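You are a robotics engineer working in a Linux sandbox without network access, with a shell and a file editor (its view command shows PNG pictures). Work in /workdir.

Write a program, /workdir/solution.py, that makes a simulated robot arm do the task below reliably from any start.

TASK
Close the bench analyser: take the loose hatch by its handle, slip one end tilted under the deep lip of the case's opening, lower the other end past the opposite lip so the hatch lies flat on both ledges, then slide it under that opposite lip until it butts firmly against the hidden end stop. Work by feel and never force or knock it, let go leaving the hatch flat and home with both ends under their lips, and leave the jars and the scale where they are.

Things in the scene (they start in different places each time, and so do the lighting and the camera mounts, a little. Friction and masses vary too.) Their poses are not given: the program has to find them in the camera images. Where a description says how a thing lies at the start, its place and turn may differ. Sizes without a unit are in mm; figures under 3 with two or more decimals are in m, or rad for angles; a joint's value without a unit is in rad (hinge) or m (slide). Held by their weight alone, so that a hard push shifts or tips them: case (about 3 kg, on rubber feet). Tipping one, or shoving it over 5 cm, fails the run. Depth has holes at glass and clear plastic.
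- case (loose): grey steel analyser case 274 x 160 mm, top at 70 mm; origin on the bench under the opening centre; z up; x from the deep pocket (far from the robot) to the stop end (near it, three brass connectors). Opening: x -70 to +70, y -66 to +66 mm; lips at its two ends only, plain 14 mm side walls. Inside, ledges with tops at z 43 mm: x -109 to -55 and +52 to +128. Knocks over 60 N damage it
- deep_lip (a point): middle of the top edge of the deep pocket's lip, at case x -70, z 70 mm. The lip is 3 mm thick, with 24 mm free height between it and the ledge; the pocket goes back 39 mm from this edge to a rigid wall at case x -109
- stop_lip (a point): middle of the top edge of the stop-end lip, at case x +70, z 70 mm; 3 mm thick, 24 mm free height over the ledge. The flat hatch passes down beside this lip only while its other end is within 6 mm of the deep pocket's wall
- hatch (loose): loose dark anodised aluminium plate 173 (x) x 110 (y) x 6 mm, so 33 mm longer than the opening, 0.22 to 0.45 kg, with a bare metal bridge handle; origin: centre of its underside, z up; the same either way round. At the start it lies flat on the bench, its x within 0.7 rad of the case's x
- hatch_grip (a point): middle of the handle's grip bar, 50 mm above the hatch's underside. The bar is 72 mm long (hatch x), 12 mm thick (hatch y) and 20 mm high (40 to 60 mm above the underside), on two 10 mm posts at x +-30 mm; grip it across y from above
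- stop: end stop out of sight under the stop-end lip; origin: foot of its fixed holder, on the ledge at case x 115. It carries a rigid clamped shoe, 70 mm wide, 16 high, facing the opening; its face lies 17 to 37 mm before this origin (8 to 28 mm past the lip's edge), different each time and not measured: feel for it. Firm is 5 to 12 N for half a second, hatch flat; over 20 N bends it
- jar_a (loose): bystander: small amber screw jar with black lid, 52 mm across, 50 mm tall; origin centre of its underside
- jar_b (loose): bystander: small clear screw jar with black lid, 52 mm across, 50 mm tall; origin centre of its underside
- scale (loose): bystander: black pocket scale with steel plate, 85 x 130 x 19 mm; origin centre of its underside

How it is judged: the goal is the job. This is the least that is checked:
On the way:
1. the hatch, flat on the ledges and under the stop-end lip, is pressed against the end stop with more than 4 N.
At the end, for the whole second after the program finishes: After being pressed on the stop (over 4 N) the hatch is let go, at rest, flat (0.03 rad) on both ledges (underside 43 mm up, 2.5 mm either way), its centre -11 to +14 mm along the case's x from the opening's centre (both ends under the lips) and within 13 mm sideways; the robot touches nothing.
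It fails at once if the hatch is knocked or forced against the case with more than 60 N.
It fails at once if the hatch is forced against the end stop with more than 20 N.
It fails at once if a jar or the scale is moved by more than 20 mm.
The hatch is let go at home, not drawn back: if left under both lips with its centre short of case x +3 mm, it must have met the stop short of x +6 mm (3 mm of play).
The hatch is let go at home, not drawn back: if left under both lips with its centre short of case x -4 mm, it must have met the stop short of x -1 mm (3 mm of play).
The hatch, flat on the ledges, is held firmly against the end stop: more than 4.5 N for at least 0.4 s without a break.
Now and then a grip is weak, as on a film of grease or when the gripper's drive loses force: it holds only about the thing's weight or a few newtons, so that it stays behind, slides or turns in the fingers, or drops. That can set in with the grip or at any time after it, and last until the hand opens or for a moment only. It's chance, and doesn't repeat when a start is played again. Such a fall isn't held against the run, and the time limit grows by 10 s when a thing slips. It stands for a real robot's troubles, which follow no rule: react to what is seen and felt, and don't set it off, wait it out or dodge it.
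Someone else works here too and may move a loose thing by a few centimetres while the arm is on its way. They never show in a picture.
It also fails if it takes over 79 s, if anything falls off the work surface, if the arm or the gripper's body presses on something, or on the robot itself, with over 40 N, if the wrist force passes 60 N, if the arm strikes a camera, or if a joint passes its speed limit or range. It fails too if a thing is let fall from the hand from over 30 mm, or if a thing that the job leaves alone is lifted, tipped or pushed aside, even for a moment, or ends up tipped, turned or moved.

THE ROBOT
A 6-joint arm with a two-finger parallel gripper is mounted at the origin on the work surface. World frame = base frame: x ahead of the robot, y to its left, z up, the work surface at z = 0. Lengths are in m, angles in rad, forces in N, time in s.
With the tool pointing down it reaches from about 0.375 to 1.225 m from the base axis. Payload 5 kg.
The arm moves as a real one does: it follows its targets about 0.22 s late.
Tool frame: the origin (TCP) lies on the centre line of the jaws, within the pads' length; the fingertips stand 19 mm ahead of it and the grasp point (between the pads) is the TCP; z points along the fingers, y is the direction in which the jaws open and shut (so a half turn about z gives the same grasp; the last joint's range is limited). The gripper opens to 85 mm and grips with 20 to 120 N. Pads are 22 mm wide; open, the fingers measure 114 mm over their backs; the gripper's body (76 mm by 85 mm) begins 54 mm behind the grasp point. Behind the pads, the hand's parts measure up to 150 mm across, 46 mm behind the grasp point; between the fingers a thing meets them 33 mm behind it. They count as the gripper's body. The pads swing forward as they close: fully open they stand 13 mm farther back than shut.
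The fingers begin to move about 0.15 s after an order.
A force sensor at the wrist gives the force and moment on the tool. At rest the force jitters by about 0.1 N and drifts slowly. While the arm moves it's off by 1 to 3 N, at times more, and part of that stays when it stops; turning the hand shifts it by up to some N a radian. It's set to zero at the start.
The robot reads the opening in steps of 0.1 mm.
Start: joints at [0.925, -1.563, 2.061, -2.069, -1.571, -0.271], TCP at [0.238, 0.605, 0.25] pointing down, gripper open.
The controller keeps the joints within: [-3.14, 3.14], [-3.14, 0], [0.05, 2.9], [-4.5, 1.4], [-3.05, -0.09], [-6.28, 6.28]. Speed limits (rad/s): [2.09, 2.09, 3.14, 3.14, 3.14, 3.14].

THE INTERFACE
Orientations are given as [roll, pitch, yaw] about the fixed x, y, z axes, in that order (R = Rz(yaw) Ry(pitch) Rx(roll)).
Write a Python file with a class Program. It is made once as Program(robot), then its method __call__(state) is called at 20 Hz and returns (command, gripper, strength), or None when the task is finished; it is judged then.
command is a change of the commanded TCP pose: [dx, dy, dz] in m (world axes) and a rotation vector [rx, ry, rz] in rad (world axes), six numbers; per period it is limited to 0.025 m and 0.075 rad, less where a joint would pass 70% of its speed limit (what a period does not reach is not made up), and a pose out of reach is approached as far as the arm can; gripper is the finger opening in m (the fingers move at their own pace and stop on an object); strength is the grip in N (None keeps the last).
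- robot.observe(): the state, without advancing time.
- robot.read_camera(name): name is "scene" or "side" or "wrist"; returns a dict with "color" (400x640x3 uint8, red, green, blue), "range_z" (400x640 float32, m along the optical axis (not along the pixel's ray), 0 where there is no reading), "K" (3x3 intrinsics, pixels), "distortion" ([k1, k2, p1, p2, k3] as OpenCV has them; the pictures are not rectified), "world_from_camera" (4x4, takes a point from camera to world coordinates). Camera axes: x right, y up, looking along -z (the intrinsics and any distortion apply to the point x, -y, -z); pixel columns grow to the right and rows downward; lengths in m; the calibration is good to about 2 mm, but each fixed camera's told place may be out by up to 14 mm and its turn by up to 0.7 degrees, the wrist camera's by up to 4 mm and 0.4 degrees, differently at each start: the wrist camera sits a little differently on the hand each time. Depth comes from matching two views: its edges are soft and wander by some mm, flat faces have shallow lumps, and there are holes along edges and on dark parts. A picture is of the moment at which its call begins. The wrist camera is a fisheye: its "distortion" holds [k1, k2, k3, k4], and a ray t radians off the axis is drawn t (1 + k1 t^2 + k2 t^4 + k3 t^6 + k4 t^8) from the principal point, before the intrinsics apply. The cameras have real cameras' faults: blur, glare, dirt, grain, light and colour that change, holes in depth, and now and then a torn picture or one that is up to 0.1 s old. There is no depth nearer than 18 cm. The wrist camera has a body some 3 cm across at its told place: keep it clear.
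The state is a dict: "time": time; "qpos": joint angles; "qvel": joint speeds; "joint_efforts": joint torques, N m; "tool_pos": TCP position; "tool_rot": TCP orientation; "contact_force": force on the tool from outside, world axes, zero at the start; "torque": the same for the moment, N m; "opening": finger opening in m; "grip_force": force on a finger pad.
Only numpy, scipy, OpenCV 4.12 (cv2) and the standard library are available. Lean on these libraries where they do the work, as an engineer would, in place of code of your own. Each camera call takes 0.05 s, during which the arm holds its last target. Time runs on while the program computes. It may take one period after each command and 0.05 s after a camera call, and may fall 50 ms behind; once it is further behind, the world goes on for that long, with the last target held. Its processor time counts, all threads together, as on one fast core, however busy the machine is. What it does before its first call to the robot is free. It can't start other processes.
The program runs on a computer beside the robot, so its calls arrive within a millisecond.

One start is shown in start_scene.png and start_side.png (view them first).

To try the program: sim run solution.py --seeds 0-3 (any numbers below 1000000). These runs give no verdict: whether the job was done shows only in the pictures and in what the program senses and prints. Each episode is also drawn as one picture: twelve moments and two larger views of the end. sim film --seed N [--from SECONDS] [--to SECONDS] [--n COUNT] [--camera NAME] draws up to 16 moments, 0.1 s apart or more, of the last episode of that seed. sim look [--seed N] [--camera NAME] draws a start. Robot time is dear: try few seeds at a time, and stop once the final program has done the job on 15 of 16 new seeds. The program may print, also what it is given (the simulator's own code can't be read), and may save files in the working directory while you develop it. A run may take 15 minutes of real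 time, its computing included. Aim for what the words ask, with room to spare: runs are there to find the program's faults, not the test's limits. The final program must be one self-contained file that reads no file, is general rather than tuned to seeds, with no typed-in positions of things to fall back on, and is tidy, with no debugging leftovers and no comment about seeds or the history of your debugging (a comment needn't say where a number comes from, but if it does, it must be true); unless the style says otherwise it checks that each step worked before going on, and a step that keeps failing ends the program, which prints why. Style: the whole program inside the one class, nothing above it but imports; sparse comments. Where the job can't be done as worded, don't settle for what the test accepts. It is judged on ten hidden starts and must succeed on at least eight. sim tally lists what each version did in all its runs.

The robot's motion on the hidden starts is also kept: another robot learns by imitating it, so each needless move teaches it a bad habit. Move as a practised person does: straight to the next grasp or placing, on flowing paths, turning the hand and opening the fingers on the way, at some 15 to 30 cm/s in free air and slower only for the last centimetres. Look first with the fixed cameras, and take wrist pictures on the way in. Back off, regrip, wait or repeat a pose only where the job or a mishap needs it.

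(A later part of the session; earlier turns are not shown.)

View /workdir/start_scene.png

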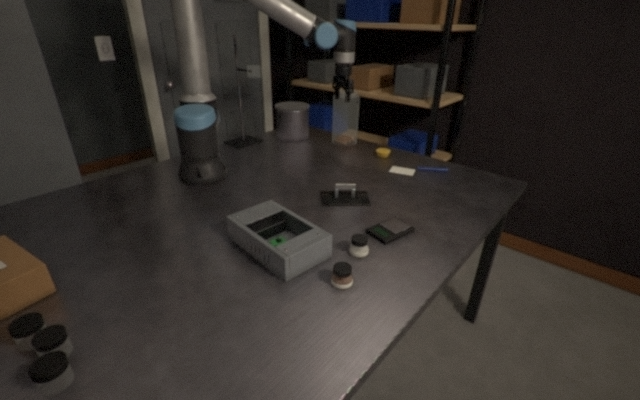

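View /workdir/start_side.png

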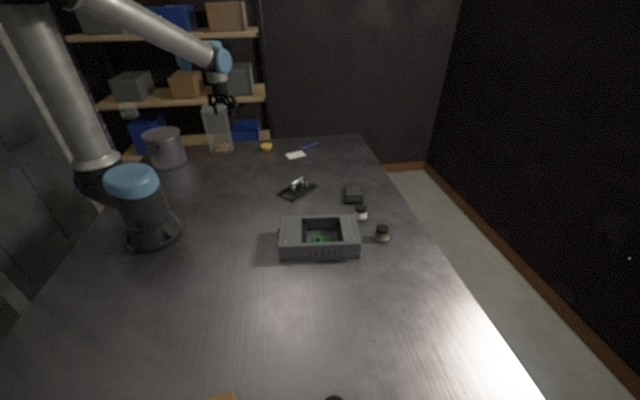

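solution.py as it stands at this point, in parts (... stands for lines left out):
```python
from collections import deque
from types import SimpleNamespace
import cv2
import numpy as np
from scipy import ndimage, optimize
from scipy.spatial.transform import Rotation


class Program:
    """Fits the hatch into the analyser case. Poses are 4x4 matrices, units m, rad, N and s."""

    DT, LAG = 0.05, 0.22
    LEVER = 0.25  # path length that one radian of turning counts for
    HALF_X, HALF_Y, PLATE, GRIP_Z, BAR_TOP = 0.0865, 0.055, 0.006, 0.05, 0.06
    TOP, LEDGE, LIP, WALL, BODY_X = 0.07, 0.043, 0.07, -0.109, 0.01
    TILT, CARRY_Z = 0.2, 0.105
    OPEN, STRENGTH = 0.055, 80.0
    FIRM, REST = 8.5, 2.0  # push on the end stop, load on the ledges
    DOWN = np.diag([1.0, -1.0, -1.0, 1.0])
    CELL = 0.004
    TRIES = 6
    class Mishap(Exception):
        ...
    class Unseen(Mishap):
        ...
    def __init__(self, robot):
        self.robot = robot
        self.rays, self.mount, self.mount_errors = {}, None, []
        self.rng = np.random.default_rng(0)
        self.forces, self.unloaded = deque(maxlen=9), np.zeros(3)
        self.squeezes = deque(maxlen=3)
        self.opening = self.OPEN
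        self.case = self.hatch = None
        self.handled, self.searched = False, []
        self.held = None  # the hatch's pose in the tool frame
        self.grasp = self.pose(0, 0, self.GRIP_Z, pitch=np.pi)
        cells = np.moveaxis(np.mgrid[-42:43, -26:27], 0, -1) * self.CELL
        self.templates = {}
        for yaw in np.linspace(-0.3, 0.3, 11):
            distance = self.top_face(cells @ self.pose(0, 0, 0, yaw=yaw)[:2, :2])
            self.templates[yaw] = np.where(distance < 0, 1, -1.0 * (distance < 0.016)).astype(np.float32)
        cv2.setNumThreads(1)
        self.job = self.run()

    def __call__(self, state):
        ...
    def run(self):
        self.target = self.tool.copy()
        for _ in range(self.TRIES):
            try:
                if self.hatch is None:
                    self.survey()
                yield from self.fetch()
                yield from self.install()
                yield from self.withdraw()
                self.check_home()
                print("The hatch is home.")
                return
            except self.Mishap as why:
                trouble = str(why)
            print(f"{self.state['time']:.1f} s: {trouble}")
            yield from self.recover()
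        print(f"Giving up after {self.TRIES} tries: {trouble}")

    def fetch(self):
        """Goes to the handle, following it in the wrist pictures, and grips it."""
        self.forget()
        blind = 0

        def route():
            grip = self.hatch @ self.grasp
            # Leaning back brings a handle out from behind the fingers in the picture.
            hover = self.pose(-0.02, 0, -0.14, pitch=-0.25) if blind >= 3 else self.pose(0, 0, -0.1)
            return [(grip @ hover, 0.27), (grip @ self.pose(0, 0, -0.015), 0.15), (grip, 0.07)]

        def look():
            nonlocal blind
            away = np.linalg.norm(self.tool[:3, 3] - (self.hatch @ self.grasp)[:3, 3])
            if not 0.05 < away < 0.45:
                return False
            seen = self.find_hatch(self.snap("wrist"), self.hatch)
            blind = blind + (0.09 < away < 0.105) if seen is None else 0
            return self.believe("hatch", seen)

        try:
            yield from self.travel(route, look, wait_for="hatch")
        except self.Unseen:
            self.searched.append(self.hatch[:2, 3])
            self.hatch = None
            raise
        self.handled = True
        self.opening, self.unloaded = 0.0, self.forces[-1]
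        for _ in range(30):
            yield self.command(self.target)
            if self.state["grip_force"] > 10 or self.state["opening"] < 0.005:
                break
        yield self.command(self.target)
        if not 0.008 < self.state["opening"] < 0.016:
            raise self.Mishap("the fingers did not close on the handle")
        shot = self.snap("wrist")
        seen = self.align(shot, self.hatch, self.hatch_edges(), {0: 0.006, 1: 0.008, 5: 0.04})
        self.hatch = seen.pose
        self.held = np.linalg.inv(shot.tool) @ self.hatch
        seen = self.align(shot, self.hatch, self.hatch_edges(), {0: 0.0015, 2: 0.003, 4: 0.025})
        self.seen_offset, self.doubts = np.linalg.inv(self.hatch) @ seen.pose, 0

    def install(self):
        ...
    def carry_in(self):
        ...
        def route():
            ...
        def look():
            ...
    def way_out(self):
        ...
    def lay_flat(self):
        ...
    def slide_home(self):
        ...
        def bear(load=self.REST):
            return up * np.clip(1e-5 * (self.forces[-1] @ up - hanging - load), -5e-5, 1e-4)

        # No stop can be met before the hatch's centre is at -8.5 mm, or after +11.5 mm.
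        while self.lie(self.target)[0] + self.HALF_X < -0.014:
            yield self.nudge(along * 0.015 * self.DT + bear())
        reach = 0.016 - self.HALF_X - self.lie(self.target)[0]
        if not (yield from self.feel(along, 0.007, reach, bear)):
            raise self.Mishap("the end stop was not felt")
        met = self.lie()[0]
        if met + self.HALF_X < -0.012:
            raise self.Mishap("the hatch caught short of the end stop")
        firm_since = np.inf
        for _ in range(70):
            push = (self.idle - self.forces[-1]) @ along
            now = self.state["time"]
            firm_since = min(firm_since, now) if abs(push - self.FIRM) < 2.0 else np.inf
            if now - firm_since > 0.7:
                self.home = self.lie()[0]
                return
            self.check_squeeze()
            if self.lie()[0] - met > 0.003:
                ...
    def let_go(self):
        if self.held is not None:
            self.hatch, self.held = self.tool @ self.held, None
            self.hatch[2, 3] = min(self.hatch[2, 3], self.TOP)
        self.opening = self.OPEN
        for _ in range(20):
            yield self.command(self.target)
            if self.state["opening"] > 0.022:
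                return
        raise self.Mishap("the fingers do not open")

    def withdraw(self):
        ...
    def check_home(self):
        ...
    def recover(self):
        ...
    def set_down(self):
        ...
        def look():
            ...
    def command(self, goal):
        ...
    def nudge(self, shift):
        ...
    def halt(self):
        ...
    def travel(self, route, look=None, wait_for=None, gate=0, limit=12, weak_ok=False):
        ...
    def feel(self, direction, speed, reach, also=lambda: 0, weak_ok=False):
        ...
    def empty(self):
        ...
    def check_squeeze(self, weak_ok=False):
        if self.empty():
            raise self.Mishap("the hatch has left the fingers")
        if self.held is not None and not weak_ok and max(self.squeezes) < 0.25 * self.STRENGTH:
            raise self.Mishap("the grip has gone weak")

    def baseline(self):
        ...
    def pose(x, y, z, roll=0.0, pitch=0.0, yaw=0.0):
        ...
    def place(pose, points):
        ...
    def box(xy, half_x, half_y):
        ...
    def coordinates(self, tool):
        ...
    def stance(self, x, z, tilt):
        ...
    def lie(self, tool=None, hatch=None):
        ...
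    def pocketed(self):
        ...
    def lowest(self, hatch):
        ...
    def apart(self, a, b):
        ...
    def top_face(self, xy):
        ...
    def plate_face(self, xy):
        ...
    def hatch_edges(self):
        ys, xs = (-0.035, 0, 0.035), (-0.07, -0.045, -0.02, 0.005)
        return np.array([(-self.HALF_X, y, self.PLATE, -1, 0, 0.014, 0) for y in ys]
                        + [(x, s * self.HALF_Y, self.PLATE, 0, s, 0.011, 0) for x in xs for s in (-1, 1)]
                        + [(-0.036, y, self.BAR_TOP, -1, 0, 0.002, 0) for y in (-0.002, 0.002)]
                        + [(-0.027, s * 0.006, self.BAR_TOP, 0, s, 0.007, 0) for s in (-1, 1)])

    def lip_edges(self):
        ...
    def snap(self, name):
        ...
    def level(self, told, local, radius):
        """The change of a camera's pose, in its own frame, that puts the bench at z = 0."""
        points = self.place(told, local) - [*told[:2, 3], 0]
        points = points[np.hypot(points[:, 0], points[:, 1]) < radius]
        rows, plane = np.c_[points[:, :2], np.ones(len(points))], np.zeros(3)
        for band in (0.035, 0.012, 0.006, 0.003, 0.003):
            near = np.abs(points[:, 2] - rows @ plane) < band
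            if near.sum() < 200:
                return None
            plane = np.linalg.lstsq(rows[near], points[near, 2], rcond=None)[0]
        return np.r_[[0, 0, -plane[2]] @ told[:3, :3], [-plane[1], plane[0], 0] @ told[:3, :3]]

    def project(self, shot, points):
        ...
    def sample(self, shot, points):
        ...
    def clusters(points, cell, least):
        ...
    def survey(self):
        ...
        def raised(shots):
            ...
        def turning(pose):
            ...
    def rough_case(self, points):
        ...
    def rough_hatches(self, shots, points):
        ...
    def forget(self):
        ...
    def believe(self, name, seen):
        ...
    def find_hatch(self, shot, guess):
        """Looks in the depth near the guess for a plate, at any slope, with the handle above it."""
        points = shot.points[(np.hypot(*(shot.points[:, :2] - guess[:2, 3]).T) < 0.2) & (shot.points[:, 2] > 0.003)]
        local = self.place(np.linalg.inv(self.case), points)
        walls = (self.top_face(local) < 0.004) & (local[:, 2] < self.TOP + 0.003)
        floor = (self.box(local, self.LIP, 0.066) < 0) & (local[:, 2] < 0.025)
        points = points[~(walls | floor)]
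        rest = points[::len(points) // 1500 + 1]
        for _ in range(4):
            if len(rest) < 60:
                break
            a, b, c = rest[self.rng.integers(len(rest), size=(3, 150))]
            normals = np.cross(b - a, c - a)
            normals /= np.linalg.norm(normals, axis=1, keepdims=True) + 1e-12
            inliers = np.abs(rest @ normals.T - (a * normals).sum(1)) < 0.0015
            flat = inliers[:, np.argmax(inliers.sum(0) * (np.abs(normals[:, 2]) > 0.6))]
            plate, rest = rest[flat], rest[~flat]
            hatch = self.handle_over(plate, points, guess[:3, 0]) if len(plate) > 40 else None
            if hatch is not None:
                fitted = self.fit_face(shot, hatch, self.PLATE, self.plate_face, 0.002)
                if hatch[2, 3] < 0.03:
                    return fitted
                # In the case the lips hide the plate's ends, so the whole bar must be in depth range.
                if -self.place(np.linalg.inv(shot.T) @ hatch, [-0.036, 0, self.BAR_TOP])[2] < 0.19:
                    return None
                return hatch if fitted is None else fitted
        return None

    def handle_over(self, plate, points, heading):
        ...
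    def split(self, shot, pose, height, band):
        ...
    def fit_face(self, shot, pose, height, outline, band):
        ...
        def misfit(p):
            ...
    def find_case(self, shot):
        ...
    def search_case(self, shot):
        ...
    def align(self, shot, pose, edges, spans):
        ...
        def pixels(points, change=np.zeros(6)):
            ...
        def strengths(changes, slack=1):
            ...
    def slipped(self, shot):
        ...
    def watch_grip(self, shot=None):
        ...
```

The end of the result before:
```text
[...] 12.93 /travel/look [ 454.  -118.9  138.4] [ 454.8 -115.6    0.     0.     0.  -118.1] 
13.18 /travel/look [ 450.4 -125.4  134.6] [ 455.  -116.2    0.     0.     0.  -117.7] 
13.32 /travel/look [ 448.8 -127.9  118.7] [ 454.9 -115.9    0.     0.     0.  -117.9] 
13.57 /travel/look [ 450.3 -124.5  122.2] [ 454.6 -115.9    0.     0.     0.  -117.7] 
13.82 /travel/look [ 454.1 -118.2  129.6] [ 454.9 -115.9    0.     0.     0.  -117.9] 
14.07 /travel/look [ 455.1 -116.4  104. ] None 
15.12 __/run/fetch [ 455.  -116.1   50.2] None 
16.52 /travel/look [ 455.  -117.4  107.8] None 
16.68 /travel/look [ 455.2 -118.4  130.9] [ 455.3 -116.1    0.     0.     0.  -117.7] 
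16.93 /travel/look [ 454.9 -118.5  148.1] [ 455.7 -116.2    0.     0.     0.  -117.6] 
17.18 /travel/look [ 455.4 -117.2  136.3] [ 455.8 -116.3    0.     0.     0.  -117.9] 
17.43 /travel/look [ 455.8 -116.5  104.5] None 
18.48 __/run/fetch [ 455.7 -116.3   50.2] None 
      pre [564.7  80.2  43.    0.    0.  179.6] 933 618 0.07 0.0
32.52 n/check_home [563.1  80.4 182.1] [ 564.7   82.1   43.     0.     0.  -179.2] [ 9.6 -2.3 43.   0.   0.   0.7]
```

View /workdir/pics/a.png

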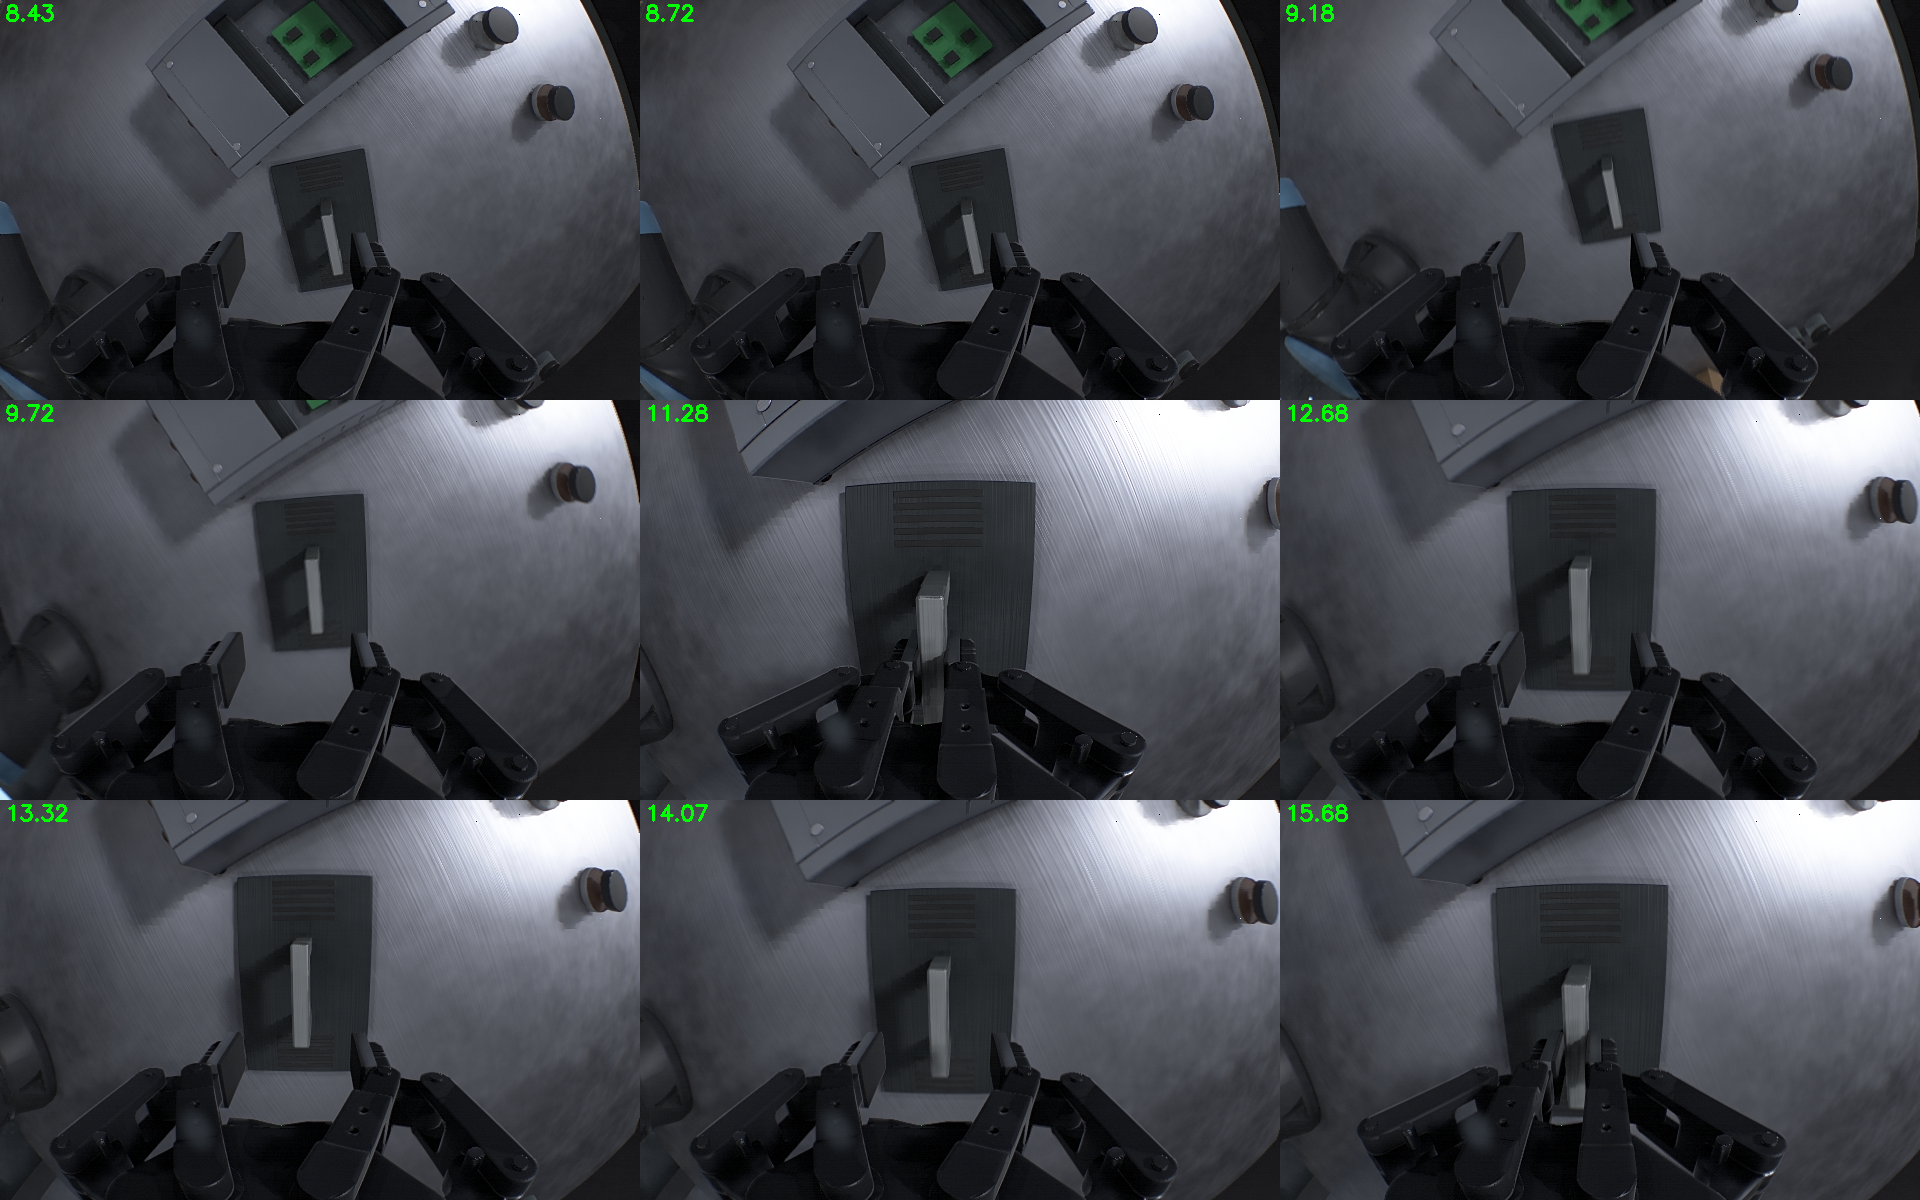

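```bash
cd /workdir; rm -f data/f_* data/r_*; python3 - <<'E'
s=open('solution.py').read()
def rep(a,b):
    global s
    assert s.count(a)==1,(a,s.count(a)); s=s.replace(a,b)
def between(a,b,new):
    global s
    i=s.index(a); j=s.index(b,i); s=s[:i]+new+s[j:]
between("                fitted = self.fit_face(shot, hatch","        return None\n\n    def handle_over",'''                if -self.place(np.linalg.inv(shot.T) @ hatch, [-self.HALF_BAR, 0, self.BAR_TOP])[2] < 0.186:
                    return None  # The bar's end may be cut off by the depth's near limit.
                fitted = self.fit_face(shot, hatch, self.PLATE, self.plate_face, 0.002)
                # In the case the lips hide much of the outline, and the handle alone has to do.
                return hatch if fitted is None and hatch[2, 3] > 0.03 else fitted
''')
rep("    HALF_X, HALF_Y, PLATE, GRIP_Z, BAR_TOP = 0.0865, 0.055, 0.006, 0.05, 0.06\n","    HALF_X, HALF_Y, PLATE = 0.0865, 0.055, 0.006\n    HALF_BAR, GRIP_Z, BAR_TOP = 0.036, 0.05, 0.06\n")
rep("(-0.036, y, self.BAR_TOP","(-self.HALF_BAR, y, self.BAR_TOP")
rep("0.05 < away < 0.45","0.06 < away < 0.45")
rep("0.25 * self.STRENGTH","0.5 * self.STRENGTH")
rep("TRIES = 6","TRIES = 8")
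rep("- met > 0.003","- met > 0.0015")
rep('''                yield from self.fetch()
''','''                yield from self.reach()
                yield from self.grip()
''')
rep('''    def fetch(self):
        """Goes to the handle, following it in the wrist pictures, and grips it."""
''','''    def reach(self):
        """Brings the open fingers round the handle, following it in the wrist pictures."""
        if self.stayed:
            self.stayed = False
            yield from self.travel(lambda: [(self.hatch @ self.grasp, 0.07)])
            return
''')
rep('''        self.handled = True
''','''
    def grip(self):
        """Closes the fingers and measures how the hatch sits in them."""
        self.handled = True
''')
rep("self.handled, self.searched = False, []","self.handled, self.stayed, self.searched = False, False, []")
rep('''        if self.held is not None:
            self.hatch, self.held = self.tool @ self.held, None
            self.hatch[2, 3] = min(self.hatch[2, 3], self.TOP)
''','''        if self.held is not None:
            here = self.tool @ self.held
            self.stayed = not self.empty() and self.hatch[2, 3] < 0.003 and self.apart(here, self.hatch) < 0.004
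            if not self.stayed:
                self.hatch = self.pose(0, 0, min(0, self.TOP - here[2, 3])) @ here
            self.held = None
''')
rep('''                print("The hatch is home.")
''','''                print(f"The hatch is home at {1000 * (self.home + self.HALF_X):+.1f} mm, "
                      f"pressed on the stop with {self.push:.1f} N.")
''')
rep("self.home = self.lie()[0]\n","self.home, self.push = self.lie()[0], push\n")
open('solution.py','w').write(s)
E
cat solution.py; awk 'length>115' solution.py | wc -l
```

```text
from collections import deque
from types import SimpleNamespace

import cv2
import numpy as np
from scipy import ndimage, optimize
from scipy.spatial.transform import Rotation


class Program:
    """Fits the hatch into the analyser case. Poses are 4x4 matrices, units m, rad, N and s."""

    DT, LAG = 0.05, 0.22
    LEVER = 0.25  # path length that one radian of turning counts for
    HALF_X, HALF_Y, PLATE = 0.0865, 0.055, 0.006
    HALF_BAR, GRIP_Z, BAR_TOP = 0.036, 0.05, 0.06
    TOP, LEDGE, LIP, WALL, BODY_X = 0.07, 0.043, 0.07, -0.109, 0.01
    TILT, CARRY_Z = 0.2, 0.105
    OPEN, STRENGTH = 0.055, 80.0
    FIRM, REST = 8.5, 2.0  # push on the end stop, load on the ledges
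    DOWN = np.diag([1.0, -1.0, -1.0, 1.0])
    CELL = 0.004
    TRIES = 8

    class Mishap(Exception):
        """A step did not work; the job goes on from a fresh look and a fresh grip."""

    class Unseen(Mishap):
        """The wrist camera does not find a thing where it was expected."""

    def __init__(self, robot):
        self.robot = robot
        self.rays, self.mount, self.mount_errors = {}, None, []
        self.rng = np.random.default_rng(0)
        self.forces, self.unloaded = deque(maxlen=9), np.zeros(3)
        self.squeezes = deque(maxlen=3)
        self.opening = self.OPEN
        self.case = self.hatch = None
        self.handled, self.stayed, self.searched = False, False, []
        self.held = None  # the hatch's pose in the tool frame
        self.grasp = self.pose(0, 0, self.GRIP_Z, pitch=np.pi)
        cells = np.moveaxis(np.mgrid[-42:43, -26:27], 0, -1) * self.CELL
        self.templates = {}
        for yaw in np.linspace(-0.3, 0.3, 11):
            distance = self.top_face(cells @ self.pose(0, 0, 0, yaw=yaw)[:2, :2])
            self.templates[yaw] = np.where(distance < 0, 1, -1.0 * (distance < 0.016)).astype(np.float32)
        cv2.setNumThreads(1)
        self.job = self.run()

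    def __call__(self, state):
        self.state = state
        self.tool = self.pose(*state["tool_pos"], *state["tool_rot"])
        self.forces.append(np.array(state["contact_force"]))
        self.squeezes.append(state["grip_force"])
        return next(self.job, None)

    # The job

    def run(self):
        self.target = self.tool.copy()
        for _ in range(self.TRIES):
            try:
                if self.hatch is None:
                    self.survey()
                yield from self.reach()
                yield from self.grip()
                yield from self.install()
                yield from self.withdraw()
                self.check_home()
                print(f"The hatch is home at {1000 * (self.home + self.HALF_X):+.1f} mm, "
                      f"pressed on the stop with {self.push:.1f} N.")
                return
            except self.Mishap as why:
                trouble = str(why)
            print(f"{self.state['time']:.1f} s: {trouble}")
            yield from self.recover()
        print(f"Giving up after {self.TRIES} tries: {trouble}")

    def reach(self):
        """Brings the open fingers round the handle, following it in the wrist pictures."""
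        if self.stayed:
            self.stayed = False
            yield from self.travel(lambda: [(self.hatch @ self.grasp, 0.07)])
            return
        self.forget()
        blind = 0

        def route():
            grip = self.hatch @ self.grasp
            # Leaning back brings a handle out from behind the fingers in the picture.
            hover = self.pose(-0.02, 0, -0.14, pitch=-0.25) if blind >= 3 else self.pose(0, 0, -0.1)
            return [(grip @ hover, 0.27), (grip @ self.pose(0, 0, -0.015), 0.15), (grip, 0.07)]

        def look():
            nonlocal blind
            away = np.linalg.norm(self.tool[:3, 3] - (self.hatch @ self.grasp)[:3, 3])
            if not 0.06 < away < 0.45:
                return False
            seen = self.find_hatch(self.snap("wrist"), self.hatch)
            blind = blind + (0.09 < away < 0.105) if seen is None else 0
            return self.believe("hatch", seen)

        try:
            yield from self.travel(route, look, wait_for="hatch")
        except self.Unseen:
            self.searched.append(self.hatch[:2, 3])
            self.hatch = None
            raise

    def grip(self):
        """Closes the fingers and measures how the hatch sits in them."""
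        self.handled = True
        self.opening, self.unloaded = 0.0, self.forces[-1]
        for _ in range(30):
            yield self.command(self.target)
            if self.state["grip_force"] > 10 or self.state["opening"] < 0.005:
                break
        yield self.command(self.target)
        if not 0.008 < self.state["opening"] < 0.016:
            raise self.Mishap("the fingers did not close on the handle")
        shot = self.snap("wrist")
        seen = self.align(shot, self.hatch, self.hatch_edges(), {0: 0.006, 1: 0.008, 5: 0.04})
        self.hatch = seen.pose
        self.held = np.linalg.inv(shot.tool) @ self.hatch
        seen = self.align(shot, self.hatch, self.hatch_edges(), {0: 0.0015, 2: 0.003, 4: 0.025})
        self.seen_offset, self.doubts = np.linalg.inv(self.hatch) @ seen.pose, 0

    def install(self):
        x, y, z, tilt, skew = self.lie()
        square = abs(y) < 0.015 and abs(skew) < 0.15 and abs(z - self.LEDGE) < 0.005
        if square and abs(tilt) < 0.04:
            x = max(x - 0.002, self.WALL + 0.003)
            yield from self.travel(lambda: [(self.stance(x, self.LEDGE + 0.002, 0), 0.03)])
        else:
            if square and x < -0.058 and 0.1 < tilt < 0.3:
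                yield from self.travel(lambda: [(self.stance(x, 0.048, self.TILT), 0.04),
                                                (self.stance(-0.103, 0.048, self.TILT), 0.04)],
                                       self.watch_grip, limit=9)
            else:
                yield from self.carry_in()
            yield from self.lay_flat()
        yield from self.slide_home()

    def carry_in(self):
        """Lifts the hatch, carries it over the opening and slips its far end under the deep lip."""
        self.forget()
        lift = self.way_out()

        def route():
            return lift + [(self.stance(-0.06, self.CARRY_Z, 0), 0.25),
                           (self.stance(-0.06, 0.076, self.TILT), 0.12),
                           (self.stance(-0.06, 0.053, self.TILT), 0.06),
                           (self.stance(-0.103, 0.048, self.TILT), 0.05)]

        def look():
            shot = self.snap("wrist")
            self.watch_grip(shot)
            return not self.pocketed() and self.believe("case", self.find_case(shot))

        yield from self.travel(route, look, wait_for="case", gate=len(lift))

    def way_out(self):
        """Legs that free the hatch from any lip it has fallen under and raise it clear."""
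        hatch, legs = self.hatch.copy(), []
        for side in (-1, 1):
            ends = self.place(np.linalg.inv(self.case) @ hatch,
                              [[side * self.HALF_X, y, 0] for y in (-self.HALF_Y, self.HALF_Y)])
            under = [side * x - self.LIP + 0.006 for x, y, z in ends
                     if abs(y) < 0.07 and abs(x) < 0.12 and 0.035 < z < 0.064]
            if under and max(under) > 0:
                hatch = self.pose(0, 0, 0.003) @ hatch @ self.pose(-side * max(under), 0, 0)
                legs.append((hatch @ np.linalg.inv(self.held), 0.04))
        hatch = self.pose(0, 0, self.CARRY_Z - self.lowest(hatch)) @ hatch
        return legs + [(hatch @ np.linalg.inv(self.held), 0.18)]

    def lay_flat(self):
        """Feels for the pocket's wall, then swings the near end down past the stop-end lip."""
        along = self.case[:3, 0]
        if not (yield from self.feel(-along, 0.005, 0.011)):
            raise self.Mishap("the pocket's wall was not felt")
        self.unloaded = self.idle
        yield self.nudge(along * 0.001)
        x, _, _, tilt, _ = self.lie()
        error = x - self.PLATE * np.sin(tilt) - self.WALL
        if abs(error) > 0.006:
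            raise self.Mishap("the hatch caught short of the pocket's wall")
        self.case = self.case @ self.pose(error, 0, 0)
        x = self.WALL + 0.003
        yield from self.travel(lambda: [(self.stance(x, 0.047, 0.8 * self.TILT), 0.05),
                                        (self.stance(x, self.LEDGE + 0.002, 0), 0.06)],
                               self.watch_grip, limit=9)

    def slide_home(self):
        """Lands the hatch on the ledges, slides it to the stop and holds it there firmly."""
        along, up = self.case[:3, 0], self.case[:3, 2]
        if not (yield from self.feel(-up, 0.003, 0.006)):
            raise self.Mishap("the ledges were not felt")
        if abs(self.lie()[2] - self.LEDGE) > 0.003:
            raise self.Mishap("the hatch did not come down on the ledges")
        hanging = self.idle @ up

        def bear(load=self.REST):
            return up * np.clip(1e-5 * (self.forces[-1] @ up - hanging - load), -5e-5, 1e-4)

        # No stop can be met before the hatch's centre is at -8.5 mm, or after +11.5 mm.
        while self.lie(self.target)[0] + self.HALF_X < -0.014:
            yield self.nudge(along * 0.015 * self.DT + bear())
        reach = 0.016 - self.HALF_X - self.lie(self.target)[0]
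        if not (yield from self.feel(along, 0.007, reach, bear)):
            raise self.Mishap("the end stop was not felt")
        met = self.lie()[0]
        if met + self.HALF_X < -0.012:
            raise self.Mishap("the hatch caught short of the end stop")
        firm_since = np.inf
        for _ in range(70):
            push = (self.idle - self.forces[-1]) @ along
            now = self.state["time"]
            firm_since = min(firm_since, now) if abs(push - self.FIRM) < 2.0 else np.inf
            if now - firm_since > 0.7:
                self.home, self.push = self.lie()[0], push
                return
            self.check_squeeze()
            if self.lie()[0] - met > 0.0015:
                raise self.Mishap("the handle slid in the fingers at the end stop")
            # The push acts below the grip, so more load is needed to keep the far end down.
            yield self.nudge(along * np.clip(1.5e-5 * (self.FIRM - push), -2e-4, 1e-4) + bear(self.REST + 0.35 * push))
        raise self.Mishap("no steady push on the end stop")

    def let_go(self):
        if self.held is not None:
            here = self.tool @ self.held
            self.stayed = not self.empty() and self.hatch[2, 3] < 0.003 and self.apart(here, self.hatch) < 0.004
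            if not self.stayed:
                self.hatch = self.pose(0, 0, min(0, self.TOP - here[2, 3])) @ here
            self.held = None
        self.opening = self.OPEN
        for _ in range(20):
            yield self.command(self.target)
            if self.state["opening"] > 0.022:
                return
        raise self.Mishap("the fingers do not open")

    def withdraw(self):
        """Lets go and rises far enough for the wrist camera to range the handle."""
        yield from self.let_go()
        above = self.target @ self.pose(0, 0, -0.1)
        yield from self.travel(lambda: [(above, 0.18)])

    def check_home(self):
        for _ in range(3):
            seen = self.find_hatch(self.snap("wrist"), self.hatch)
            if seen is not None:
                x, y, z, tilt, _ = self.lie(hatch=seen)
                if max(abs(x - self.home), abs(z - self.LEDGE)) < 0.005 and abs(tilt) < 0.03 and abs(y) < 0.012:
                    return
        raise self.Mishap("the hatch is not seen flat and home")

    def recover(self):
        """Stops, rests the hatch if it is still in the fingers, and opens them."""
        yield from self.halt()
        if self.held is not None and not self.empty():
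            try:
                yield from self.set_down()
            except self.Mishap:
                yield from self.halt()
        try:
            yield from self.let_go()
        except self.Mishap as why:
            print(f"While letting go: {why}")

    def set_down(self):
        """Rests the hatch where it is in the pocket, else on the case or where it came from."""
        def look():
            slipped = self.slipped(self.snap("wrist"))
            self.held = self.held if slipped is None else slipped

        look()
        here, stops = self.tool @ self.held, []
        x, _, z, tilt, _ = self.lie()
        if self.pocketed():
            support = self.LEDGE
            lean = np.arctan2(self.TOP - self.LEDGE, self.LIP - x) if x > -0.104 and tilt > 0.11 else 0
            if abs(tilt - lean) > 0.02:
                stops = [(self.stance(x, min(z, self.LEDGE + 0.004), lean) @ self.held, 0.04)]
        else:
            spots = [self.case @ self.pose(0, 0, self.TOP)] + [self.hatch] * int(self.hatch[2, 3] < 0.003)
            spot = min(spots, key=lambda p: np.linalg.norm(p[:2, 3] - here[:2, 3]))
            support, height = spot[2, 3], self.lowest(here)
            if np.linalg.norm(spot[:2, 3] - here[:2, 3]) > 0.01:
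                rise = max(0, self.TOP + 0.02 - height)
                height += rise
                stops = [(self.pose(0, 0, rise) @ here, 0.15), (spot @ self.pose(0, 0, height - support), 0.15)]
            if height - support > 0.008:
                stops.append((spot @ self.pose(0, 0, 0.008), 0.07))
        try:
            if stops:
                yield from self.travel(lambda: [(p @ np.linalg.inv(self.held), v) for p, v in stops],
                                       look, weak_ok=True)
        except self.Mishap:
            support = 0
            yield from self.halt()
        reach = max(0, self.lowest(self.tool @ self.held) - support) + 0.006
        yield from self.feel(np.array([0, 0, -1.0]), 0.007, reach, weak_ok=True)

    # Motion

    def command(self, goal):
        step = np.r_[goal[:3, 3] - self.target[:3, 3],
                     Rotation.from_matrix(goal[:3, :3] @ self.target[:3, :3].T).as_rotvec()]
        step /= max(1, np.linalg.norm(step[:3]) / 0.02, np.linalg.norm(step[3:]) / 0.07)
        self.target = self.target.copy()
        self.target[:3, :3] = Rotation.from_rotvec(step[3:]).as_matrix() @ self.target[:3, :3]
        self.target[:3, 3] += step[:3]
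        return step, self.opening, self.STRENGTH

    def nudge(self, shift):
        return self.command(self.pose(*shift) @ self.target)

    def halt(self):
        """Stops without sinking, and rises off the handle if the hatch has dropped."""
        height = self.tool[2, 3]
        for _ in range(3):
            rise = max(0, height + 0.015 * self.empty() - self.tool[2, 3])
            yield self.command(self.pose(0, 0, rise) @ self.tool)

    def travel(self, route, look=None, wait_for=None, gate=0, limit=12, weak_ok=False):
        """Flows along route(), a list of (tool pose, speed) that pictures may keep changing.

        A leading point runs along the legs and the arm is sent to its running mean, which rounds
        the corners. It passes the end of leg `gate` only once `wait_for` has been seen, and goes
< truncated lines 331-503 >
...ts(flat[:, None], shot.K, shot.D)
        else:
            r2 = (flat ** 2).sum(1, keepdims=True)
            pixels = flat * np.polyval([*shot.D[[4, 1, 0]], 1], r2) * shot.K.diagonal()[:2] + shot.K[:2, 2]
        return pixels.reshape(*points.shape[:-1], 2)

    def sample(self, shot, points):
        pixels = self.project(shot, points)
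        return ndimage.map_coordinates(shot.shade, [pixels[..., 1], pixels[..., 0]], order=1, mode="nearest")

    @staticmethod
    def clusters(points, cell, least):
        if len(points) < least:
            return []
        index = tuple(((points[:, :2] - points[:, :2].min(0)) / cell).astype(int).T)
        grid = np.zeros((index[0].max() + 1, index[1].max() + 1), bool)
        grid[index] = True
        labels = ndimage.label(ndimage.binary_dilation(grid), np.ones((3, 3)))[0][index]
        return [points[labels == i] for i in np.flatnonzero(np.bincount(labels) >= least)]

    def survey(self):
        """Finds the case and the hatch from where the arm stands, to a centimetre or two."""
        wrist, *fixed = [self.snap(name) for name in ("wrist", "scene", "side")]

        def raised(shots):
            points = np.vstack([shot.points[shot.points[:, 2] > 0.035] for shot in shots])
            radius = np.hypot(points[:, 0], points[:, 1])
            return points[(radius > 0.3) & (radius < 1.1) & (points[:, 0] > 0.15)]

        if self.case is None:
            points = raised(fixed)
            self.case = self.rough_case(points[np.abs(points[:, 2] - self.TOP) < 0.01])
        points = raised([wrist, *fixed])
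        beside = self.box(self.place(np.linalg.inv(self.case), points) - [self.BODY_X, 0, 0], 0.16, 0.11) > 0
        places = self.rough_hatches(fixed, points[beside & (points[:, 2] < 0.07)])
        if self.handled:
            places.append((0.8, self.case @ self.pose(0, 0, self.TOP)))
        scores = [score - 0.6 * sum(np.linalg.norm(pose[:2, 3] - xy) < 0.04 for xy in self.searched)
                  for score, pose in places]
        if not places:
            raise self.Mishap("the fixed cameras do not find the hatch")
        hatch = places[np.argmax(scores)][1]
        now, last = self.coordinates(self.tool)[5], self.coordinates(self.case @ self.grasp)[5]

        def turning(pose):
            yaw = self.coordinates(pose @ self.grasp)[5]
            return abs(yaw - now) + 1.5 * abs(yaw - last)

        self.hatch = min(hatch, hatch @ self.pose(0, 0, 0, yaw=np.pi), key=turning)

    def rough_case(self, points):
        fits = []
        yaws = np.arange(-1.2, 1.2, 0.02)
        axes = np.array([[np.cos(yaws), np.sin(yaws)], [-np.sin(yaws), np.cos(yaws)]])
        for blob in self.clusters(points, 0.005, 300):
            low, high = np.percentile(blob[::len(blob) // 300, :2] @ axes, [1.5, 98.5], axis=1)
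            i = np.argmin((high - low).prod(0))
            centre = (high + low)[:, i] / 2 @ axes[:, :, i]
            fits.append((np.abs((high - low)[:, i] - [0.274, 0.16]).sum(), *centre, yaws[i]))
        if not fits or min(fits)[0] > 0.08:
            raise self.Mishap("the fixed cameras do not find the case")
        _, x, y, yaw = min(fits)
        return self.pose(x, y, 0, yaw=yaw + np.pi) @ self.pose(-self.BODY_X, 0, 0)

    def rough_hatches(self, shots, points):
        """Things as tall as the handle, each scored by how well it stands on a dark plate."""
        t = np.linspace(-0.7, 0.7, 5)
        rims = np.array([[np.c_[t * self.HALF_X, 0 * t + s * (self.HALF_Y + d), 0 * t] for s in (-1, 1)]
                         + [np.c_[0 * t + s * (self.HALF_X + d), t * self.HALF_Y, 0 * t] for s in (-1, 1)]
                         for d in (-0.014, 0.014)])
        turns = [self.case @ self.pose(0, 0, 0, yaw=yaw) for yaw in np.linspace(-1.5, 1.5, 21)]
        rims = np.array([rims @ turn[:3, :3].T for turn in turns])
        shifts = np.mgrid[-2:3, -2:3, 0:1].reshape(3, -1).T * 0.009
        places = []
        for blob in self.clusters(points, 0.005, 20):
            if np.ptp(blob[:, :2], axis=0).max() > 0.16:
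                continue
            centre = np.r_[np.median(blob[:, :2], axis=0), 0]
            score = 0
            for shot in shots:
                shade = self.sample(shot, rims + (centre + shifts + [0, 0, self.PLATE])[:, None, None, None, None])
                contrast = np.clip(shade[:, :, 1] - shade[:, :, 0], -0.4, 0.4).mean(-1)
                score = score + (contrast.mean(-1) + contrast.min(-1)).max(0)
            hatch = turns[score.argmax()].copy()
            hatch[:3, 3] = centre
            places.append((score.max(), hatch))
        return places

    def forget(self):
        self.sighting, self.sure, self.misses = None, False, 0

    def believe(self, name, seen):
        """Updates a thing's pose; a jump counts, and returns True, once a second picture agrees."""
        if seen is not None:
            last, self.sighting = self.sighting, seen
            jump = self.apart(seen, getattr(self, name))
            if last is None or min(jump, self.apart(seen, last)) < 0.006:
                setattr(self, name, seen)
                self.sure, self.misses = True, 0
                return jump > 0.01
        self.misses += 1
        self.sure = self.sure and seen is None and self.misses < 2
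        return False

    def find_hatch(self, shot, guess):
        """Looks in the depth near the guess for a plate, at any slope, with the handle above it."""
        points = shot.points[(np.hypot(*(shot.points[:, :2] - guess[:2, 3]).T) < 0.2) & (shot.points[:, 2] > 0.003)]
        local = self.place(np.linalg.inv(self.case), points)
        walls = (self.top_face(local) < 0.004) & (local[:, 2] < self.TOP + 0.003)
        floor = (self.box(local, self.LIP, 0.066) < 0) & (local[:, 2] < 0.025)
        points = points[~(walls | floor)]
        rest = points[::len(points) // 1500 + 1]
        for _ in range(4):
            if len(rest) < 60:
                break
            a, b, c = rest[self.rng.integers(len(rest), size=(3, 150))]
            normals = np.cross(b - a, c - a)
            normals /= np.linalg.norm(normals, axis=1, keepdims=True) + 1e-12
            inliers = np.abs(rest @ normals.T - (a * normals).sum(1)) < 0.0015
            flat = inliers[:, np.argmax(inliers.sum(0) * (np.abs(normals[:, 2]) > 0.6))]
            plate, rest = rest[flat], rest[~flat]
            hatch = self.handle_over(plate, points, guess[:3, 0]) if len(plate) > 40 else None
            if hatch is not None:
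                if -self.place(np.linalg.inv(shot.T) @ hatch, [-self.HALF_BAR, 0, self.BAR_TOP])[2] < 0.186:
                    return None  # The bar's end may be cut off by the depth's near limit.
                fitted = self.fit_face(shot, hatch, self.PLATE, self.plate_face, 0.002)
                # In the case the lips hide much of the outline, and the handle alone has to do.
                return hatch if fitted is None and hatch[2, 3] > 0.03 else fitted
        return None

    def handle_over(self, plate, points, heading):
        centre = plate.mean(0)
        normal = np.linalg.eigh(np.cov(plate.T))[1][:, 0]
        normal = normal * np.sign(normal[2])
        for support in (0, self.LEDGE, self.TOP):
            if normal[2] > 0.9997 and abs(centre[2] - self.PLATE - support) < 0.002:
                normal, centre[2] = np.array([0, 0, 1.0]), support + self.PLATE
        height = (points - centre) @ normal + self.PLATE
        for bar in self.clusters(points[np.abs(height - self.BAR_TOP + 0.001) < 0.005], 0.005, 25):
            bar = bar - np.outer((bar - centre) @ normal + self.PLATE, normal)
            along = np.linalg.eigh(np.cov(bar.T))[1][:, 2]
            along = along * np.sign(along @ heading)
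            hatch = np.eye(4)
            hatch[:3] = np.c_[along, np.cross(normal, along), normal, bar.mean(0)]
            low, high = np.percentile(self.place(np.linalg.inv(hatch), bar)[:, :2], [1, 99], axis=0)
            # The fingers may hide the bar's near end, so it is measured from the far one.
            hatch = hatch @ self.pose(low[0] + max(high[0] - low[0], 0.07) / 2, (low[1] + high[1]) / 2, 0)
            inside = self.plate_face(self.place(np.linalg.inv(hatch), plate)) < 0.01
            if 0.035 < high[0] - low[0] < 0.09 and high[1] - low[1] < 0.025 and inside.mean() > 0.6:
                return hatch
        return None

    def split(self, shot, pose, height, band):
        """In a plane of the pose's frame: points found on it, and where rays passed through it."""
        inverse = np.linalg.inv(pose @ self.pose(0, 0, height))
        points, eye = self.place(inverse, shot.points), self.place(inverse, shot.T[:3, 3])
        below = points[points[:, 2] < -2 * band]
        through = eye[:2] + (below[:, :2] - eye[:2]) * (eye[2] / (eye[2] - below[:, 2:]))
        return points[np.abs(points[:, 2]) < band, :2], through

    def fit_face(self, shot, pose, height, outline, band):
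        """Shifts and turns a pose in its plane until a flat face fits the depth; None if it does not."""
        on, through = self.split(shot, pose, height, band)
        on, through = on[np.abs(outline(on)) < 0.012], through[np.abs(outline(through)) < 0.012]
        if min(len(on), len(through)) < 100:
            return None
        on, through = on[::len(on) // 600 + 1], through[::len(through) // 600 + 1]
        points, sign = np.r_[on, through], np.r_[np.ones(len(on)), -np.ones(len(through))]

        def misfit(p):
            cos, sin = np.cos(p[2] / 100), np.sin(p[2] / 100)
            return 1000 * sign * outline((points - p[:2] / 1000) @ [[cos, -sin], [sin, cos]])

        p = optimize.least_squares(lambda p: np.r_[np.logaddexp(0, misfit(p)), 0.3 * p], np.zeros(3),
                                   loss="soft_l1", ftol=1e-4, max_nfev=15).x
        if (misfit(p) > 3).mean() > 0.08:
            return None
        return pose @ self.pose(p[0] / 1000, p[1] / 1000, 0, yaw=p[2] / 100)

    def find_case(self, shot):
        """Matches the case's top face in the depth, then sharpens the deep lip by its colour edge."""
        case = self.case
        if shot.T[2, 3] - self.TOP > 0.195:
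            case = self.fit_face(shot, case, self.TOP, self.top_face, 0.003) if self.sure else None
            case = self.search_case(shot) if case is None else case
            if case is None:
                return None
        lip = self.pose(-self.LIP, 0, 0)
        edges = self.lip_edges() + [self.LIP, 0, 0, 0, 0, 0, 0]
        seen = self.align(shot, case @ lip, edges, {0: 0.004, 1: 0.002, 5: 0.03})
        if (seen.strength[:6] > 0.5).sum() >= 5:
            return seen.pose @ np.linalg.inv(lip)
        return None if case is self.case else case

    def search_case(self, shot):
        on, through = self.split(shot, self.case, self.TOP, 0.003)
        if len(on) < 200:
            return None
        half = np.array([56, 40])
        grid = np.zeros(2 * half + 1, np.float32)
        for points, value in ((through, -1), (on, 1)):
            index = np.rint(points / self.CELL).astype(int)
            grid[tuple((index[(np.abs(index) <= half).all(1)] + half).T)] = value
        shifts = np.mgrid[-14:15, -14:15].reshape(2, -1).T
        matches = []
        for yaw, template in self.templates.items():
            scores = cv2.matchTemplate(grid, template, cv2.TM_CCORR).ravel()
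            scores = scores - 2 * np.hypot(*shifts.T) - 50 * abs(yaw)
            matches.append((scores.max(), *shifts[scores.argmax()] * self.CELL, yaw))
        score, x, y, yaw = max(matches)
        if score < 350:
            return None
        return self.fit_face(shot, self.case @ self.pose(x, y, 0, yaw=yaw), self.TOP, self.top_face, 0.003)

    def align(self, shot, pose, edges, spans):
        """Searches three of a pose's six freedoms, within spans, for the best fit to colour edges.

        An edge is (x, y, z, normal x, normal y, half length, sign of the step or 0 for either).
        """
        middle, normal = edges[:, :3], np.c_[edges[:, 3:5], 0 * edges[:, 0]]
        tangent = np.cross(normal, [0, 0, 1]) * edges[:, 5:6]
        offsets = np.linspace(-0.016, 0.016, 81)
        patch = (middle[:, None, None] + normal[:, None, None] * offsets[:, None, None]
                 + tangent[:, None, None] * np.linspace(-1, 1, 8)[:, None])
        slope = ndimage.gaussian_filter1d(self.sample(shot, self.place(pose, patch)).mean(-1), 1.5, order=1)
        slope = np.where(edges[:, 6:] == 0, np.abs(slope), np.maximum(slope * edges[:, 6:], 0))
        response = slope / (slope + 0.025)

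        def pixels(points, change=np.zeros(6)):
            return self.project(shot, self.place(pose @ self.pose(*change), points))

        base = pixels(middle)
        across = (pixels(middle + tangent * 0.01) - base) @ [[0, -1], [1, 0]]
        per_metre = ((pixels(middle + normal * 1e-3) - base) * across).sum(1) / 1e-3
        axes, span = list(spans), np.array(list(spans.values()))
        rates = np.array([((pixels(middle, np.eye(6)[i] * 1e-3) - base) * across).sum(1) / 1e-3 / per_metre
                          for i in axes])

        def strengths(changes, slack=1):
            shifts, curves = changes @ rates, ndimage.maximum_filter1d(response, slack)
            return np.array([np.interp(shifts[:, i], offsets, c, 0, 0) for i, c in enumerate(curves)]).T

        best = np.zeros(3)
        for scale in (1, 0.2):
            changes = best + np.mgrid[-8:9, -8:9, -8:9].reshape(3, -1).T / 8 * span * scale
            slack = 1 + 2 * int(span[0] * scale / 0.007)
            scores = strengths(changes, slack).sum(1) - 0.4 * np.linalg.norm(changes / span, axis=1)
            best = changes[scores.argmax()]
        change = np.zeros(6)
        change[axes] = best
        strength, unmoved = strengths(np.array([best, 0 * best]))
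        return SimpleNamespace(pose=pose @ self.pose(*change), strength=strength,
                               gain=strength.sum() - unmoved.sum())

    def slipped(self, shot):
        """The hatch's new pose in the tool frame if the picture shows it has moved, else None."""
        hatch = shot.tool @ self.held @ self.seen_offset
        edges = self.hatch_edges()[3 * self.pocketed():]
        seen = self.align(shot, hatch, edges, {0: 0.018, 2: 0.026, 4: 0.24})
        if seen.gain < 2 or self.apart(seen.pose, hatch) < 0.004:
            return None
        seen = self.align(shot, seen.pose, edges, {0: 0.004, 2: 0.005, 4: 0.05})
        if seen.strength.mean() < 0.55:
            return None
        return np.linalg.inv(shot.tool) @ seen.pose @ np.linalg.inv(self.seen_offset)

    def watch_grip(self, shot=None):
        slipped = self.slipped(shot or self.snap("wrist"))
        self.doubts = 0 if slipped is None else self.doubts + 1
        if self.doubts >= 2:
            self.held = slipped
            raise self.Mishap("the hatch has slipped in the fingers")
2
```

```bash
cd /workdir; python3 - <<'E'
s=open('solution.py').read()
def rep(a,b):
    global s
    assert s.count(a)==1,(a,s.count(a)); s=s.replace(a,b)
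rep('''if self.state["grip_force"] > 10 or self.state["opening"] < 0.005:''','''if self.state["opening"] < 0.0125:''')
rep("half = np.array([56, 40])","half = np.array([59, 43])")
rep("np.mgrid[-14:15, -14:15]","np.mgrid[-17:18, -17:18]")
rep('''            yield self.nudge(along * np.clip(1.5e-5 * (self.FIRM - push), -2e-4, 1e-4) + bear(self.REST + 0.35 * push))
''','''            advance = np.clip(1.5e-5 * (self.FIRM - push), -2e-4, 1e-4)
            yield self.nudge(along * advance + bear(self.REST + 0.35 * push))
''')
rep('''            # The push acts below the grip, so more load is needed to keep the far end down.
            advance = np.clip(1.5e-5 * (self.FIRM - push), -2e-4, 1e-4)
''','''            advance = np.clip(1.5e-5 * (self.FIRM - push), -2e-4, 1e-4)
            # The push acts below the grip, so more load is needed to keep the far end down.
''')
rep('''        points = shot.points[(np.hypot(*(shot.points[:, :2] - guess[:2, 3]).T) < 0.2) & (shot.points[:, 2] > 0.003)]
''','''        points = shot.points[shot.points[:, 2] > 0.003]
        points = points[np.hypot(*(points[:, :2] - guess[:2, 3]).T) < 0.2]
''')
rep('''units m, rad, N and s."""''','''units m, rad, N and s.

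    The x axes of the case and the hatch point to the stop end; "far" means the deep pocket's end.
    """''')
rep("    CELL = 0.004\n","    CELL = 0.004  # grid of the search for the case\n")
rep('''        scores = [score - 0.6 * sum(np.linalg.norm(pose[:2, 3] - xy) < 0.04 for xy in self.searched)
                  for score, pose in places]
        if not places:
            raise self.Mishap("the fixed cameras do not find the hatch")
''','''        if not places:
            raise self.Mishap("the fixed cameras do not find the hatch")
        scores = [score - 0.6 * sum(np.linalg.norm(pose[:2, 3] - xy) < 0.04 for xy in self.searched)
                  for score, pose in places]
''')
open('solution.py','w').write(s)
E
sim run solution.py --seeds 100-107
```

```text
seed 100: ran (18.72 s, 0.17 s of it while the program computed)
  peaks (forces smoothed over 0.04 s; joint_speed as a share of its limit): {'wrist_N': 9.2, 'joint_speed': 0.26}
  printed:
    The hatch is home at +2.3 mm, pressed on the stop with 8.2 N.
seed 101: ran (26.1 s, 0.2 s of it while the program computed)
  peaks (forces smoothed over 0.04 s; joint_speed as a share of its limit): {'wrist_N': 13.19, 'joint_speed': 0.35}
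  printed:
    8.6 s: the hatch has slipped in the fingers
    The hatch is home at +5.4 mm, pressed on the stop with 8.2 N.
seed 102: ran (25.29 s, 0.19 s of it while the program computed)
  peaks (forces smoothed over 0.04 s; joint_speed as a share of its limit): {'wrist_N': 9.01, 'joint_speed': 0.27}; upsets: ['hatch was moved 26 mm at 1.8 s']
  printed:
    5.6 s: the hatch has slipped in the fingers
    The hatch is home at -2.0 mm, pressed on the stop with 8.2 N.
seed 103: ran (19.79 s, 0.09 s of it while the program computed)
  peaks (forces smoothed over 0.04 s; joint_speed as a share of its limit): {'wrist_N': 8.47, 'joint_speed': 0.38}; upsets: ['hatch was moved 18 mm at 3.1 s']
  printed:
    The hatch is home at -0.6 mm, pressed on the stop with 8.1 N.
seed 104: ran (27.96 s, 0.06 s of it while the program computed)
  peaks (forces smoothed over 0.04 s; joint_speed as a share of its limit): {'wrist_N': 25.38, 'joint_speed': 0.29}
  printed:
    7.0 s: the hatch has slipped in the fingers
    15.9 s: something is in the way
    The hatch is home at -4.2 mm, pressed on the stop with 8.3 N.
seed 105: ran (17.56 s, 0.06 s of it while the program computed)
  peaks (forces smoothed over 0.04 s; joint_speed as a share of its limit): {'wrist_N': 9.36, 'joint_speed': 0.31}; upsets: ['hatch was moved 29 mm at 2.1 s']
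  printed:
    The hatch is home at -3.3 mm, pressed on the stop with 8.6 N.
seed 106: ran (24.8 s, 0.1 s of it while the program computed)
  peaks (forces smoothed over 0.04 s; joint_speed as a share of its limit): {'wrist_N': 18.38, 'joint_speed': 0.32}
  printed:
    13.1 s: the hatch has slipped in the fingers
    The hatch is home at -4.3 mm, pressed on the stop with 8.2 N.
seed 107: ran (25.92 s, 0.07 s of it while the program computed)
  peaks (forces smoothed over 0.04 s; joint_speed as a share of its limit): {'wrist_N': 8.74, 'joint_speed': 0.25}
  printed:
    8.0 s: the hatch has slipped in the fingers
    13.2 s: the grip has gone weak
    The hatch is home at -7.6 mm, pressed on the stop with 7.7 N.
seed 100 drawn, picture: /workdir/pics/film_43_100.png
seed 101 drawn, picture: /workdir/pics/film_43_101.png
seed 102 drawn, picture: /workdir/pics/film_43_102.png
seed 103 drawn, picture: /workdir/pics/film_43_103.png
seed 104 drawn, picture: /workdir/pics/film_43_104.png
seed 105 drawn, picture: /workdir/pics/film_43_105.png
seed 106 drawn, picture: /workdir/pics/film_43_106.png
seed 107 drawn, picture: /workdir/pics/film_43_107.png
8 run
```

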